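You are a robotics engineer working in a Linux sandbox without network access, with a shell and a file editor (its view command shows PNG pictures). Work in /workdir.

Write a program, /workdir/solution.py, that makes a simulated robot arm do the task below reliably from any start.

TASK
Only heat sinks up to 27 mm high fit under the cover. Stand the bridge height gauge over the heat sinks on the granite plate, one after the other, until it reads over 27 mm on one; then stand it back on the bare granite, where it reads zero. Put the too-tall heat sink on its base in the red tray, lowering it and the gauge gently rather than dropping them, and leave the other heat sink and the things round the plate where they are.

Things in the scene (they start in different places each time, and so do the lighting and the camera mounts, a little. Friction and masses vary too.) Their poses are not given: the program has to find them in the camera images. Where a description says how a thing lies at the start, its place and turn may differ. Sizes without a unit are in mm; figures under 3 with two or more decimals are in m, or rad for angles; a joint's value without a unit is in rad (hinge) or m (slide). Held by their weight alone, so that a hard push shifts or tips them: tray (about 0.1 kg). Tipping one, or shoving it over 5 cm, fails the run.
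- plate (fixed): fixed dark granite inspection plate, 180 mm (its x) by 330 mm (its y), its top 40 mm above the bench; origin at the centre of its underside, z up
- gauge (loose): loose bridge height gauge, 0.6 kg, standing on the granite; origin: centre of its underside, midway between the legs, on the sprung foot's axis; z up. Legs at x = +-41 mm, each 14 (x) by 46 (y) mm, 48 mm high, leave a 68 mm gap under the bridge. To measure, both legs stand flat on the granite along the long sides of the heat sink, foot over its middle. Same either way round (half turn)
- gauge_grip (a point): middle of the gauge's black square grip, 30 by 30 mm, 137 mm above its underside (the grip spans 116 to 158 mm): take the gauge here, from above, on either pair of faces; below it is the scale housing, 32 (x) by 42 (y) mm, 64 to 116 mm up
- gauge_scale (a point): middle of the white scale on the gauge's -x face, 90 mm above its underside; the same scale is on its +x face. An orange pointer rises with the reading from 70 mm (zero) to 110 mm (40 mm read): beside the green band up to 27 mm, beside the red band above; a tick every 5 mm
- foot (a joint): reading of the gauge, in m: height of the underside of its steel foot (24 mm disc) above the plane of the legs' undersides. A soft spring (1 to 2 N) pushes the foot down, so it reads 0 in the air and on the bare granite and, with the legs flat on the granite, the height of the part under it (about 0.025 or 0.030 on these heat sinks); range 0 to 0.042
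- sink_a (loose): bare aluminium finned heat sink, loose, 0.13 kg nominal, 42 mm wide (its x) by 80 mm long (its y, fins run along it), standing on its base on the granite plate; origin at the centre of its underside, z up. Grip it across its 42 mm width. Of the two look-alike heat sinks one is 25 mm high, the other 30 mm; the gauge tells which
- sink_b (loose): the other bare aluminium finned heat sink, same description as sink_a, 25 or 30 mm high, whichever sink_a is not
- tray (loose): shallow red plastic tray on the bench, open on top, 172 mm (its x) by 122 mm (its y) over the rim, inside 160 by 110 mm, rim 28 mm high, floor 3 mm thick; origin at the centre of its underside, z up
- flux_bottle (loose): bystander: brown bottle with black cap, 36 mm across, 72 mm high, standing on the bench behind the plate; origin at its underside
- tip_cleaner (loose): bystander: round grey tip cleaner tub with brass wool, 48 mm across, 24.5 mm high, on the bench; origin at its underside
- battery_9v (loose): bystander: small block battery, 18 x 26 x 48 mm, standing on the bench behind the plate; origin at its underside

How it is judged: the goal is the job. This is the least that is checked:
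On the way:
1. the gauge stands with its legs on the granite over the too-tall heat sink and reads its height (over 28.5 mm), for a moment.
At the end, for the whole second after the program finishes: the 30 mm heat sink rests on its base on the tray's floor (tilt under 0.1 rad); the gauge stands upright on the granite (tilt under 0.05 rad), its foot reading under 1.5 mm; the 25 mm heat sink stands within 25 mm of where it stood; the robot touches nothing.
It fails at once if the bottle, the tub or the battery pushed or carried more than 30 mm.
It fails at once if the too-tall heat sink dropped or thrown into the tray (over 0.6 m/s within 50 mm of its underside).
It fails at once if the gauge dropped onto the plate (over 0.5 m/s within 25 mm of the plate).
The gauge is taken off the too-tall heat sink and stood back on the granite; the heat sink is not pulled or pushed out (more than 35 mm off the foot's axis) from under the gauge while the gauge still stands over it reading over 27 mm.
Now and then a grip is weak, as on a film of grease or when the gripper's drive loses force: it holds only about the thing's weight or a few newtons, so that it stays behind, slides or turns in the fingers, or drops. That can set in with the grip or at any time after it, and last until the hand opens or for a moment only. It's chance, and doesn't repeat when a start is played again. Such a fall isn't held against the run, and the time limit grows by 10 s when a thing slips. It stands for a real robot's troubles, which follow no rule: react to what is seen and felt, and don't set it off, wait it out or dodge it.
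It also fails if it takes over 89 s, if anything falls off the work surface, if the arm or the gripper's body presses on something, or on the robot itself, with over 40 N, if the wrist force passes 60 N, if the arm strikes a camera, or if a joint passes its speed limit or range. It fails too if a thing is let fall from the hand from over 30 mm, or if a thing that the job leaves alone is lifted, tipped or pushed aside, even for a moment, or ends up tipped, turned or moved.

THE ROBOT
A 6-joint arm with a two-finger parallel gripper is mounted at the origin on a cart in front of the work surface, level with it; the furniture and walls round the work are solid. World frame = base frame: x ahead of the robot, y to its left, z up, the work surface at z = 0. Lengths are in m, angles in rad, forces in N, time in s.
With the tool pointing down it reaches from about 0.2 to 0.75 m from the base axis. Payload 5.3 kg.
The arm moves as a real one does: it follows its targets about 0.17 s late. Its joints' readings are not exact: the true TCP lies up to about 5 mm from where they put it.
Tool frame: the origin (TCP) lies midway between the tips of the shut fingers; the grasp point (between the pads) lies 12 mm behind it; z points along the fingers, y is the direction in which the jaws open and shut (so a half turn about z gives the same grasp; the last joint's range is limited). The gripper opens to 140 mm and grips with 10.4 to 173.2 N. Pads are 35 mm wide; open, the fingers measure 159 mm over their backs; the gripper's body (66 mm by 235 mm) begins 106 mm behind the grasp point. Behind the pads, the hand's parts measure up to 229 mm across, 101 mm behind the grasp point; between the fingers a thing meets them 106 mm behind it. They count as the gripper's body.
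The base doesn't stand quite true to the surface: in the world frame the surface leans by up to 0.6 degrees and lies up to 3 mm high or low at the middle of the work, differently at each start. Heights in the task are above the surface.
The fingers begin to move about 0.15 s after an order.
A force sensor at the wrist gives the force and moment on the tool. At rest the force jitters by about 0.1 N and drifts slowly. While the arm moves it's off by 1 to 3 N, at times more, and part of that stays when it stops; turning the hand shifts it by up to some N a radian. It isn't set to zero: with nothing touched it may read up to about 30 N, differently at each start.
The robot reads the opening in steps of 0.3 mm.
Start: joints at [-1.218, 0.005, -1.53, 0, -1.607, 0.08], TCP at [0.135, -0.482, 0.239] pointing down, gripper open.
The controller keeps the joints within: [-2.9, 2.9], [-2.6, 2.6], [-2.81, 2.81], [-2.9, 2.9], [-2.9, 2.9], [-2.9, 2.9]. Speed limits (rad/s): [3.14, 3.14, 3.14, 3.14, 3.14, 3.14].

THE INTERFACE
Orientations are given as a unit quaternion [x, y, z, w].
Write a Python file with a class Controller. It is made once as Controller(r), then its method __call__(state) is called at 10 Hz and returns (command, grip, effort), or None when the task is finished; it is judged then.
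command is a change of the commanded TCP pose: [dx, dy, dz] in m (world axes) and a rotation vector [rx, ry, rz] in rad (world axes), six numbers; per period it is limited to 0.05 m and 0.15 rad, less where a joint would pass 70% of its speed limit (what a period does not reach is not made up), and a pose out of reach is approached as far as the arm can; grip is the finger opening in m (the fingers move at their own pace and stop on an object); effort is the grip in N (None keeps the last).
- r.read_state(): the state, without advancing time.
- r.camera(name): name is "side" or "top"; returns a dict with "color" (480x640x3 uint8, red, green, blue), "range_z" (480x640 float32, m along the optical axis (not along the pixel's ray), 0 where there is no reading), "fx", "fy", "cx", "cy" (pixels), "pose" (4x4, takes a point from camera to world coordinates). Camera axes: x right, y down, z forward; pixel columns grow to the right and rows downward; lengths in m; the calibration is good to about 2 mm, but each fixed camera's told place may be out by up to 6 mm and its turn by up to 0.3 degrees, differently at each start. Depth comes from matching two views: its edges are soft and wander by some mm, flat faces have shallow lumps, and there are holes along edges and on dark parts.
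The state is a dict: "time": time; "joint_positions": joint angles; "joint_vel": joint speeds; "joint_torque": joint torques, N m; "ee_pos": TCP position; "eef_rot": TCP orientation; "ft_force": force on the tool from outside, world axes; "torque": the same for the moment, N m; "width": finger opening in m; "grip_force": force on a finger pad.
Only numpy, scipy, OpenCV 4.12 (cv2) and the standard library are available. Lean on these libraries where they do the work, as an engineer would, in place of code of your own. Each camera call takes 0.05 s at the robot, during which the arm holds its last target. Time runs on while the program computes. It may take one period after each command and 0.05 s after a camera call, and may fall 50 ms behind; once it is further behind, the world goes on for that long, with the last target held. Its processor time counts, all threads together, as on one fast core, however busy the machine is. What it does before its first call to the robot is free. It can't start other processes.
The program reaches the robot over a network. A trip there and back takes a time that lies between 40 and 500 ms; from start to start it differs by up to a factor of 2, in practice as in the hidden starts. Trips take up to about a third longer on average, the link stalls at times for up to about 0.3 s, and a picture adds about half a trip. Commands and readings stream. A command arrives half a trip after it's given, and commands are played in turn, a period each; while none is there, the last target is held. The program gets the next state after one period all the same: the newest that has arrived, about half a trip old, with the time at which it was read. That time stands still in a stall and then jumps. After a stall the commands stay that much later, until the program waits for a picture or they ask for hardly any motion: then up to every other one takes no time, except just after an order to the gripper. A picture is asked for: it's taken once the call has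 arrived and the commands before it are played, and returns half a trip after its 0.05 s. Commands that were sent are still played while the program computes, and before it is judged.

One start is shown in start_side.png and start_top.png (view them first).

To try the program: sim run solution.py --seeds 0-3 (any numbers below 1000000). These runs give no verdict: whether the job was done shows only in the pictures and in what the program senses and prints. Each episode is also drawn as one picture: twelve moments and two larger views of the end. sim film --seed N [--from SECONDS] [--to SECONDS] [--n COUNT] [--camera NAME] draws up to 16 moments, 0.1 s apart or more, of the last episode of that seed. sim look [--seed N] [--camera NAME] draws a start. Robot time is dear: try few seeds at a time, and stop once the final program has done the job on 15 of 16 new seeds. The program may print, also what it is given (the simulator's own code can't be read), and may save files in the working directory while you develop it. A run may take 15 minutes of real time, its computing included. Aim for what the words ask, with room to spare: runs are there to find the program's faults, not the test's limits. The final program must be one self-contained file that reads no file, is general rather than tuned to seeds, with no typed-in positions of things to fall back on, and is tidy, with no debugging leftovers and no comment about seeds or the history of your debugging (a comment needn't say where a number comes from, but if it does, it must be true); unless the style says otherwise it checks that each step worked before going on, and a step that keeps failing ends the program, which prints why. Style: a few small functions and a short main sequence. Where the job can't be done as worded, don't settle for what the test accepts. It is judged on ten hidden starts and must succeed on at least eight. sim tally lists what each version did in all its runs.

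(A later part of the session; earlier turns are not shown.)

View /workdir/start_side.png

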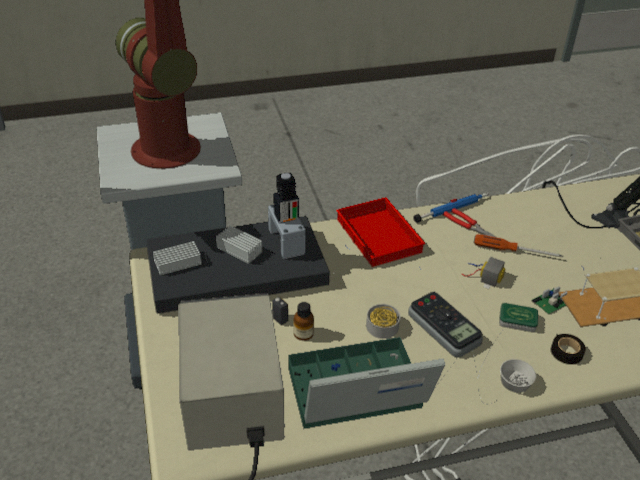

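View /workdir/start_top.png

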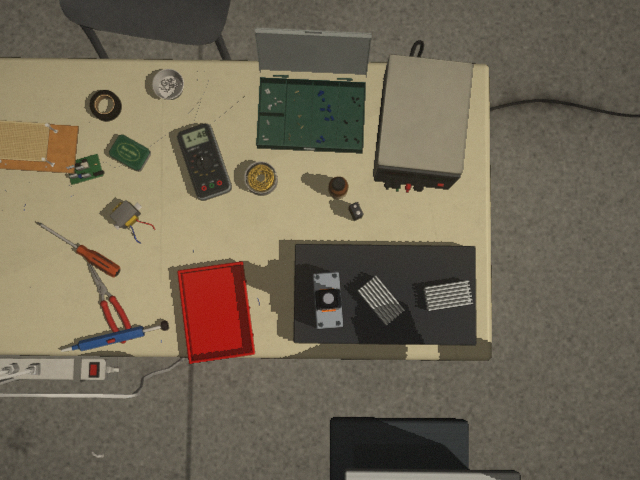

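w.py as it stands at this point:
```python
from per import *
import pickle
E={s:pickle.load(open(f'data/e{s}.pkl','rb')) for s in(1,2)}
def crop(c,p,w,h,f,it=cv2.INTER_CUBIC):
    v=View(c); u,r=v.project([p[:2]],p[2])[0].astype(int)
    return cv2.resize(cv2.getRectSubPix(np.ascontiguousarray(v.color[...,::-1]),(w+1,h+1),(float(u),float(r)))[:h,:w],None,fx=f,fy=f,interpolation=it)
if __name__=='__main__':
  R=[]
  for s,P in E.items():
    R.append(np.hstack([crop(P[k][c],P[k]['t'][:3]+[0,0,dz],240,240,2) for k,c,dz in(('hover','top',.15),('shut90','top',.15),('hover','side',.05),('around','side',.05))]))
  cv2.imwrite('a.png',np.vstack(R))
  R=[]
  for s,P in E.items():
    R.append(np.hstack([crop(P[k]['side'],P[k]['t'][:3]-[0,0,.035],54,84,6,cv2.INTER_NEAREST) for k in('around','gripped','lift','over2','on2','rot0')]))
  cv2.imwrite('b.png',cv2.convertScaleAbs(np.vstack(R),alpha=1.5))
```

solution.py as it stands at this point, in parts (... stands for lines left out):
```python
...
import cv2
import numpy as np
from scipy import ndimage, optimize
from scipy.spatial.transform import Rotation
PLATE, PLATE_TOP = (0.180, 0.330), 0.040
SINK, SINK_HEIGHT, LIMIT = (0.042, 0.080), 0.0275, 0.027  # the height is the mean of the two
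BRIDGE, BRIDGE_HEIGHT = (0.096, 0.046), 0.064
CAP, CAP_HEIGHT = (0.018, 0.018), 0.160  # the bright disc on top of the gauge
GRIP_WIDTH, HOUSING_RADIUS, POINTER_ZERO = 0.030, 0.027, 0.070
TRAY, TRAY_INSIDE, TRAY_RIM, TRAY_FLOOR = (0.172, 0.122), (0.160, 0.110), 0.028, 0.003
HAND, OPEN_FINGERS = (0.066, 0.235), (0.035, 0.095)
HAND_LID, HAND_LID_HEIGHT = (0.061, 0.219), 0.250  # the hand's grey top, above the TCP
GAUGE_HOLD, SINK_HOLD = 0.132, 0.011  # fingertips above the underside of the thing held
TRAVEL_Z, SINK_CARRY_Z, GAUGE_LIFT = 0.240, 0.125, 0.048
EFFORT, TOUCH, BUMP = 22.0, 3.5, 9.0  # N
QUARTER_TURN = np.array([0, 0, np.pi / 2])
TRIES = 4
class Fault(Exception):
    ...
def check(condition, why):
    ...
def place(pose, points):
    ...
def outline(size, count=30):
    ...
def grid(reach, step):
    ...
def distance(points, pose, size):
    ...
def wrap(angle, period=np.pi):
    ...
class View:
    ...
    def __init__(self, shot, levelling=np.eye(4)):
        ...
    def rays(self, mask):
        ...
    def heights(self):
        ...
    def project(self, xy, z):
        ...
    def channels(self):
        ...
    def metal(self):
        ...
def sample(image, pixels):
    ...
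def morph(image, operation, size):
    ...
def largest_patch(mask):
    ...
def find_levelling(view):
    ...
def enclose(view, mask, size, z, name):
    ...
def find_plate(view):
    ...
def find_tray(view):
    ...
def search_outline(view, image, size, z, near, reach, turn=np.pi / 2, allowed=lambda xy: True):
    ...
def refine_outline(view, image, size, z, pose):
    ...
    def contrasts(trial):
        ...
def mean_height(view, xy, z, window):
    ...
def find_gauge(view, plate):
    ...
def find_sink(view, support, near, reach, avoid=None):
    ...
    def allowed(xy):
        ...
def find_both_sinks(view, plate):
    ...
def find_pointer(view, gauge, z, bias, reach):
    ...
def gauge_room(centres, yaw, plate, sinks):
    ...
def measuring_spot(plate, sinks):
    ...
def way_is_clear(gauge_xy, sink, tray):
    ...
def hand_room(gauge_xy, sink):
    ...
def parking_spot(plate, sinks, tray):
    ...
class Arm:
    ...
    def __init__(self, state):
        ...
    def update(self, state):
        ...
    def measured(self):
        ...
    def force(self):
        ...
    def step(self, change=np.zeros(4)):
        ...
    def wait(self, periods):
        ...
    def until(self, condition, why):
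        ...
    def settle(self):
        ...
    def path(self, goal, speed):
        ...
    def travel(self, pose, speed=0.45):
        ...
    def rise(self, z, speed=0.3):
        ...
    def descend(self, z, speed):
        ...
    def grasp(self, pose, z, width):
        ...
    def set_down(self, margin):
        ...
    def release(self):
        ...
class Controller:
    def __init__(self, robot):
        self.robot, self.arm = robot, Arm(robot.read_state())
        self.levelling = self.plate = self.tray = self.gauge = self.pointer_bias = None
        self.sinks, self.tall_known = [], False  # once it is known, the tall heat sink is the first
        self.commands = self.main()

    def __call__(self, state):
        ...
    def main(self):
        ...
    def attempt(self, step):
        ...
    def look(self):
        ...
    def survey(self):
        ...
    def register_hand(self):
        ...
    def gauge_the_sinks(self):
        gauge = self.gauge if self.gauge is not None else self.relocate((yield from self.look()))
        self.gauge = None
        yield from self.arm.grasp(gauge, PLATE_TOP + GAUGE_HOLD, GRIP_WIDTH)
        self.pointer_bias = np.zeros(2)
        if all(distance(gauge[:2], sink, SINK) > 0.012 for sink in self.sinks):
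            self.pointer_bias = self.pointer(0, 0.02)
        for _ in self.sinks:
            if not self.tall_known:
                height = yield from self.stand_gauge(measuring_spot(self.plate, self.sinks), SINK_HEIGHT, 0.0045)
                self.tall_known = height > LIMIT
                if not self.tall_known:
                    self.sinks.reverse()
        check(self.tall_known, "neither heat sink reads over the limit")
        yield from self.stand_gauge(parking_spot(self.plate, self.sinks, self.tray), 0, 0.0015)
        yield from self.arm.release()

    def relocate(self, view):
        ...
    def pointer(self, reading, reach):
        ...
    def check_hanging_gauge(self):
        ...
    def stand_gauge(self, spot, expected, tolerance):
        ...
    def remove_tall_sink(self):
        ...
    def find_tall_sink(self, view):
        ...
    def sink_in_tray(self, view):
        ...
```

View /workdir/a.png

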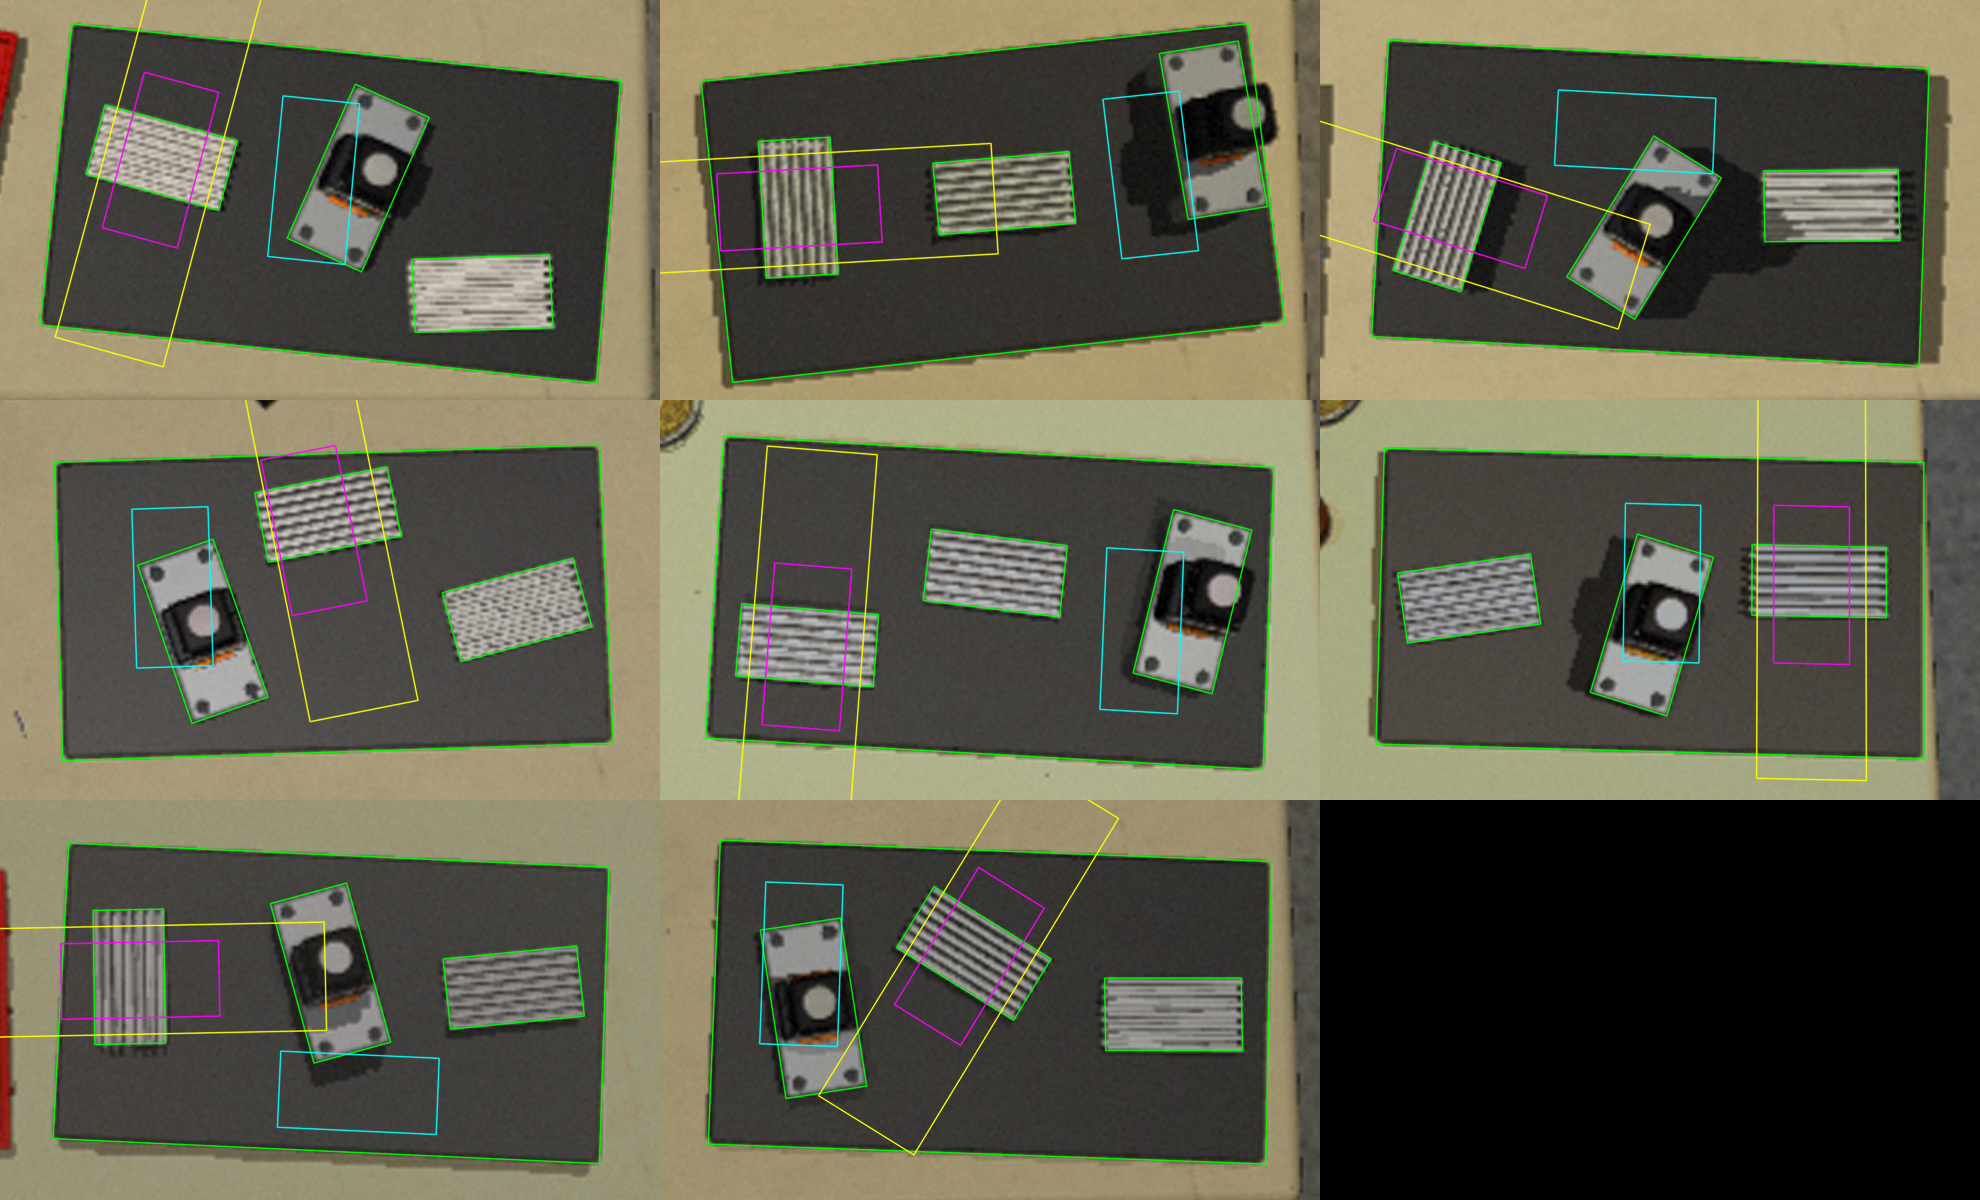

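```bash
cd /workdir; cat > w3.py <<'E'
from w import *
R=[]
for s,P in E.items():
    R.append(np.hstack([crop(P[k][c],P[k]['st']['ee_pos']-[0,0,.04],32,36,15,cv2.INTER_NEAREST) for k,c in(('lift','side'),('over2','side'),('on2','side'),('on2','side2'))]))
    for k in('over2','on2'):
        p=P[k]['st']['ee_pos']; v=View(P[k]['side']); print(v.project([p[:2]],p[2]-.04),v.project([p[:2]],p[2]-.03))
cv2.imwrite('b.png',cv2.convertScaleAbs(np.vstack(R),alpha=1.3))
E
python3 w3.py
```

View /workdir/b.png

```text
[[318.62870777 199.48502756]] [[318.5708362  195.16072233]]
[[319.35516038 216.57537836]] [[319.30186054 212.41468554]]
[[314.68179521 191.20706493]] [[314.64885648 186.92210946]]
[[314.85401642 207.50954025]] [[314.82247777 203.37812282]]
```

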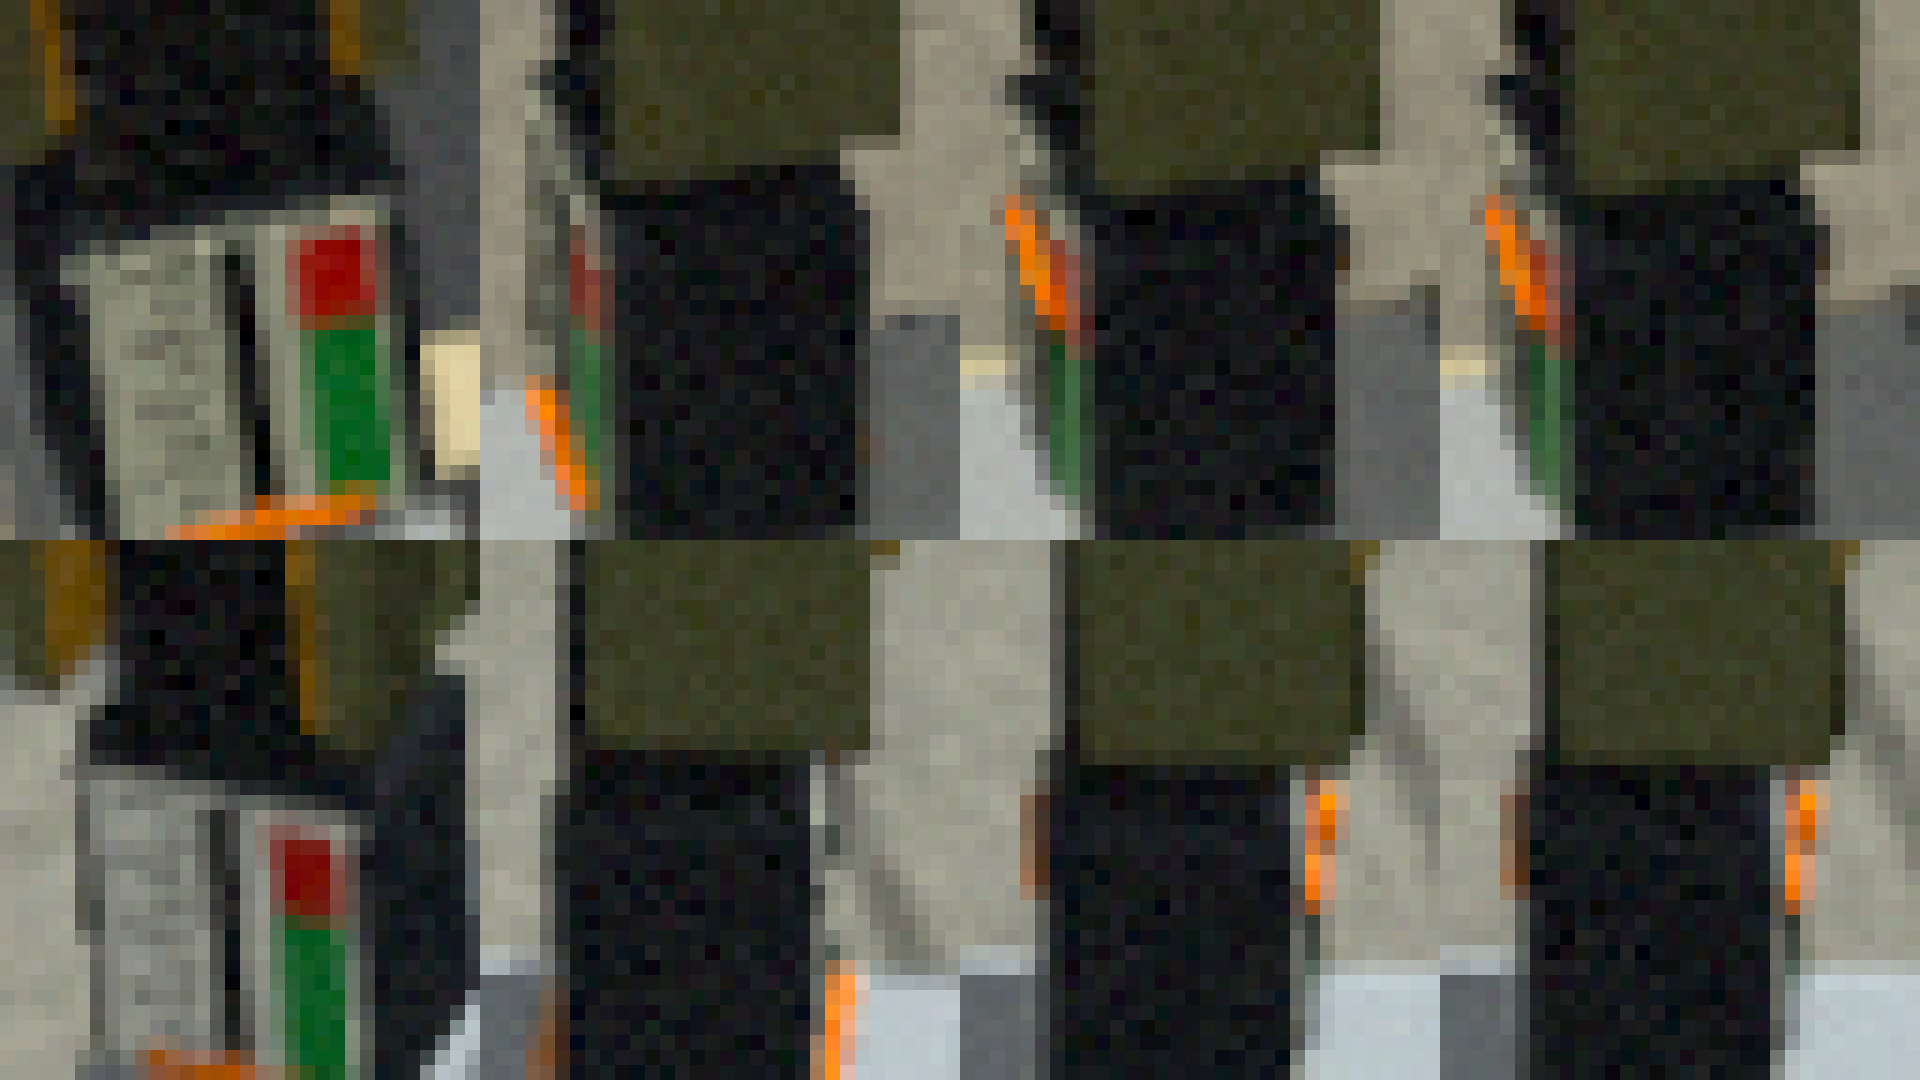

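```bash
cd /workdir; python3 - <<'E'
s=open('solution.py').read()
s=s.replace('''        self.pointer_bias = np.zeros(2)
        if all(distance(gauge[:2], sink, SINK) > 0.012 for sink in self.sinks):
''','''        if not self.pointer_bias.any():
''').replace('''self.gauge = self.pointer_bias = None
''','''self.gauge = None
        self.pointer_bias = np.zeros(2)  # the side camera's error, taken at the first grip
''')
open('solution.py','w').write(s)
E
cat > tail.txt <<'E'

import pickle
np.set_printoptions(precision=4,suppress=True,linewidth=200)
_ro=refine_outline; _cs=[]
def refine_outline(*a):
    r=_ro(*a); _cs.append('%d:%.2f'%(a[2][0]*1000,r[1])); return r
_sd=Arm.set_down
def _set(s,m):
    f=s.force(); r=yield from _sd(s,m); print('   t %.1f down %s dz %.1f F %.1f'%(s.state['time'],r,1000*(s.measured()[3]-s.rest_z),s.force()-f)); return r
Arm.set_down=_set
class Rec:
    def __init__(s,r): s.r=r; s.p=[]
    def read_state(s): return s.r.read_state()
    def camera(s,n):
        c=s.r.camera(n); s.p.append((n,s.r.read_state(),c if n=='top' else dict(c,range_z=None))); return c
_C=Controller
class Controller(_C):
    def __init__(s,r): s.log=[]; s.pt=[]; super().__init__(Rec(r))
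    def survey(s):
        yield from super().survey()
        if SWAP: s.sinks.reverse()
        s.s0=list(s.sinks); print('   g',s.gauge,'s',*s.sinks)
    def pointer(s,e,reach):
        r=super().pointer(e,reach); s.pt.append((len(s.robot.p)-1,e,s.arm.measured()+s.arm.error,s.pointer_bias,r)); return r
    def __call__(s,st):
        s.log.append((st,s.arm.target,s.arm.opening,s.arm.held))
        c=super().__call__(st)
        if c is None:
            print('   err',s.arm.error,'contrasts',*_cs); print('   ptr',*[np.round(p[-1]*1000,1) for p in s.pt])
            last=[p for p in s.robot.p if p[0]=='top'][-1][2]
            k=find_sink(View(last,s.levelling),PLATE_TOP,s.sinks[1],.02)
            if k is not None: d=min((k-q for q in s.s0),key=lambda d:np.hypot(*d[:2])); print('   other moved',d[:2],round(wrap(d[2]),3))
            n='/workdir/data/r_%.5f.pkl'%last['pose'][0,3]; print('  ',n); pickle.dump((s.robot.p,s.log,s.pt),open(n,'wb'))
        return c
E
cat > mk.sh <<'E'
(cat solution.py; echo "SWAP=$1"; cat tail.txt) > dev.py
E
sh mk.sh 1; sim run dev.py --seeds 0-3
```

```text
seed 0: ran (45.23 s, 0.81 s of it while the program computed)
  peaks (forces smoothed over 0.04 s; joint_speed as a share of its limit): {'wrist_N': 15.32, 'joint_speed': 0.52}
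  printed:
       g [ 0.4883  0.0812 -0.4225] s [0.423  0.006  0.0349] [ 0.5013  0.1921 -0.2627]
       t 12.5 down True dz -0.1 F 16.8
    The gauge reads 30.2 mm.
       t 19.0 down True dz 0.6 F 20.5
    The gauge reads 0.9 mm.
       t 39.2 down True dz 2.9 F 14.7
    Done: the tall heat sink is in the tray and the gauge stands on the granite.
       err [ 0.0051 -0.0007 -0.0185  0.    ] contrasts 96:0.53 18:0.92 42:0.75 42:0.40 61:0.68 96:0.54 18:0.86 42:-0.01 42:0.37 42:1.85 96:0.54 18:0.99
       ptr [7.4 0.7] [-0.4  0.3] [-0.3 -0.7] [2.4 1.1] [ 0.3 -0. ] [-0.9 -0.3] [-0.  -0.2]
       other moved [ 0. -0.] 0.001
       /workdir/data/r_0.43151.pkl
seed 1: ran (48.01 s, 0.78 s of it while the program computed)
  peaks (forces smoothed over 0.04 s; joint_speed as a share of its limit): {'wrist_N': 12.77, 'joint_speed': 0.47}
  printed:
       g [ 0.5433 -0.0296  0.1395] s [0.5112 0.0872 0.0664] [0.5051 0.2078 1.6086]
       t 12.8 down True dz 0.7 F 13.7
    The gauge reads 24.7 mm.
       t 19.6 down True dz 1.3 F 15.2
    The gauge reads 28.9 mm.
       t 26.8 down True dz 0.7 F 12.7
    The gauge reads 0.4 mm.
       t 42.1 down True dz 0.9 F 14.2
    Done: the tall heat sink is in the tray and the gauge stands on the granite.
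       err [-0.0018  0.0045 -0.0165  0.    ] contrasts 96:0.46 18:0.79 42:0.63 42:0.62 61:0.70 96:0.47 18:0.82 42:0.01 42:0.61 42:1.39 96:0.48 18:0.72
       ptr [-4.6 -8.5] [0.5 0.1] [-1.6  1.3] [-4.4  1.5] [-1.1  1.5] [-1.7  3.5] [-0.3  4. ] [-0.6  3.5] [-0.6  0.2] [-0.2  0.5]
       other moved [-0.0001 -0.0002] 0.003
       /workdir/data/r_0.44286.pkl
seed 2: ran (50.12 s, 0.84 s of it while the program computed)
  peaks (forces smoothed over 0.04 s; joint_speed as a share of its limit): {'wrist_N': 15.87, 'joint_speed': 0.38}
  printed:
       g [ 0.4662  0.1293 -0.5869] s [ 0.4771  0.0156 -0.0223] [0.4775 0.244  1.2384]
       t 13.2 down True dz 0.2 F 19.5
    The gauge reads 24.8 mm.
       t 20.4 down True dz 2.2 F 16.7
    The gauge reads 29.2 mm.
       t 26.7 down True dz 1.6 F 18.7
    The gauge reads 0.3 mm.
       t 42.5 down True dz 1.8 F 16.8
    Done: the tall heat sink is in the tray and the gauge stands on the granite.
       err [ 0.0063 -0.001  -0.013   0.    ] contrasts 96:0.57 18:0.84 42:0.72 42:0.70 61:0.70 96:0.38 18:0.87 42:-0.00 42:0.71 42:1.54 96:0.41 18:0.89
       ptr [-8.7  2. ] [ 0.6 -0.7] [ 0.2 -2.4] [-2.5 -1.4] [ 0.8 -3. ] [-0.5 -2.7] [ 1.2 -2.7] [-0.8 -3.2] [-2.8 -3. ] [-2.5 -2.7]
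       other moved [0.0002 0.    ] -0.007
       /workdir/data/r_0.41475.pkl
seed 3: ran (32.87 s, 0.71 s of it while the program computed)
  peaks (forces smoothed over 0.04 s; joint_speed as a share of its limit): {'wrist_N': 12.93, 'joint_speed': 0.36}
  printed:
       g [0.5039 0.2048 0.32  ] s [0.5164 0.019  0.2444] [0.5743 0.1296 0.1818]
       t 14.1 down True dz 0.0 F 18.4
    The gauge reads 25.2 mm.
       t 20.3 down True dz 1.1 F 14.4
    The gauge reads 30.2 mm.
       t 26.3 down True dz 1.0 F 15.2
    The gauge reads 0.1 mm.
    29.4 s, remove_tall_sink: no gauge stands on the plate
    30.3 s, remove_tall_sink: no gauge stands on the plate
    30.7 s, remove_tall_sink: no gauge stands on the plate
    31.2 s, remove_tall_sink: no gauge stands on the plate
    Stopped: remove_tall_sink: no gauge stands on the plate (4 tries)
       err [ 0.002  -0.0049 -0.0107  0.    ] contrasts 96:0.26 18:0.70 42:0.59 42:0.49 61:0.67 96:0.08 96:0.07 96:0.07 96:0.07
       ptr [-6.5  5.3] [1.  0.1] [ 1.3 -1.7] [-1.  -1.4] [ 2.1 -1.1] [ 0.5 -0.2] [3.2 0.2] [ 1.1 -0.8] [-0.4  0.6] [-0.3  0.4]
       other moved [-0.  0.] -0.001
       /workdir/data/r_0.41817.pkl
seed 0 drawn, picture: /workdir/pics/film_14_0.png
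seed 1 drawn, picture: /workdir/pics/film_14_1.png
seed 2 drawn, picture: /workdir/pics/film_14_2.png
seed 3 drawn, picture: /workdir/pics/film_14_3.png
4 run
```

```bash
cd /workdir; cat > w4.py <<'E'
import pickle
from solution import *
np.set_printoptions(precision=4,suppress=True,linewidth=200)
o=[]
for k in('0.41817','0.43151'):
    p,log,pt=pickle.load(open(f'data/r_{k}.pkl','rb')); c=[x for x in p if x[0]=='top'][-1][2]; v=View(c)
    o.append(cv2.resize(np.hstack([v.color[170:380,150:550,::-1],cv2.applyColorMap(cv2.convertScaleAbs(v.metal()[170:380,150:550]-3.2,alpha=110),cv2.COLORMAP_TURBO)]),None,fx=2.4,fy=2.4))
cv2.imwrite('a.png',np.vstack(o))
for st,t,op,h in log:
    if 9.8<st['time']<14.5 : print('%.2f'%st['time'],round(t[3]*1000,1),round(st['ee_pos'][2]*1000,1),st['ft_force'].round(1),round(st['width'],4),round(st['grip_force'],1))
E
python3 w4.py
```

View /workdir/a.png

View /workdir/pics/film_14_0.png

```text
9.82 199.0 217.5 [  4.2  14.5 -34.1] 0.0299 21.9
9.92 191.3 213.3 [  3.1  14.7 -34.6] 0.0299 21.9
10.03 184.6 206.1 [  3.7  15.3 -35.1] 0.0299 21.9
10.13 179.8 199.0 [  3.4  14.7 -33.8] 0.0299 21.9
10.22 178.0 193.2 [  2.5  14.6 -33.2] 0.0299 21.9
10.33 178.0 186.3 [  3.3  14.3 -33.8] 0.0299 21.9
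10.43 178.0 182.6 [  3.2  14.5 -33.4] 0.0299 21.9
10.53 178.0 180.7 [  3.   14.4 -33.2] 0.0299 21.9
10.62 177.5 180.1 [  3.   14.4 -32.9] 0.0299 21.9
10.73 177.0 179.8 [  3.   14.4 -33. ] 0.0299 21.9
10.82 176.5 179.7 [  3.2  14.3 -32.8] 0.0299 21.9
10.93 176.0 179.3 [  3.2  14.7 -32.9] 0.0299 21.9
11.03 175.5 178.7 [  3.5  14.8 -32.6] 0.0299 21.9
11.12 175.0 177.7 [  3.7  14.5 -32.9] 0.0299 21.9
11.23 174.5 176.8 [  3.8  14.7 -32.9] 0.0299 21.9
11.33 174.0 176.1 [  3.5  14.4 -32.9] 0.0299 21.9
11.43 173.5 175.6 [  3.8  14.3 -33.1] 0.0299 21.9
11.53 173.0 175.0 [  3.7  14.4 -33. ] 0.0299 21.9
11.63 172.5 174.4 [  3.7  14.4 -32.5] 0.0299 21.9
11.73 172.0 174.0 [  4.1  14.5 -32.7] 0.0299 21.9
11.82 171.5 173.5 [  3.9  14.5 -32.6] 0.0299 21.9
11.93 171.0 173.0 [  4.2  14.4 -32.7] 0.0299 21.9
12.03 170.5 172.5 [  4.   14.3 -32.9] 0.0299 21.9
12.12 170.0 172.1 [  2.5  14.5 -28.7] 0.0299 21.9
12.22 170.5 172.0 [  1.4  14.8 -23.6] 0.0299 21.9
12.32 170.5 171.9 [  0.2  14.8 -18.1] 0.0299 21.9
12.43 170.5 172.0 [  0.3  14.8 -18. ] 0.0299 21.9
12.53 170.5 171.9 [  0.2  14.7 -17.8] 0.0299 21.9
12.89 172.6 172.0 [  0.1  14.7 -17.7] 0.0299 21.9
13.01 178.2 171.9 [  0.3  14.6 -17.7] 0.0299 21.9
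13.11 186.2 171.9 [  0.3  14.8 -17.9] 0.0299 21.9
13.21 195.2 172.9 [  4.   14.3 -35.1] 0.0299 21.9
13.31 204.3 179.2 [  3.6  14.3 -34.1] 0.0299 21.9
13.40 212.3 187.6 [  3.7  14.3 -33.6] 0.0299 21.9
13.50 217.9 197.0 [  3.   14.5 -33.5] 0.0299 21.9
13.59 220.0 204.9 [  3.7  14.5 -34.9] 0.0299 21.9
13.71 220.0 212.7 [  3.2  14.4 -34.1] 0.0299 21.9
13.80 220.0 216.7 [  3.2  14.1 -33.8] 0.0299 21.9
13.90 220.0 218.8 [  3.2  14.4 -34.3] 0.0299 21.9
14.01 220.0 219.7 [  3.1  14.6 -34.5] 0.0299 21.9
14.28 220.0 220.4 [  3.3  14.5 -34.7] 0.0299 21.9
14.39 220.0 220.5 [  3.2  14.5 -35. ] 0.0299 21.9
14.49 220.0 221.5 [  3.1  13.9 -35.2] 0.0299 21.9
```

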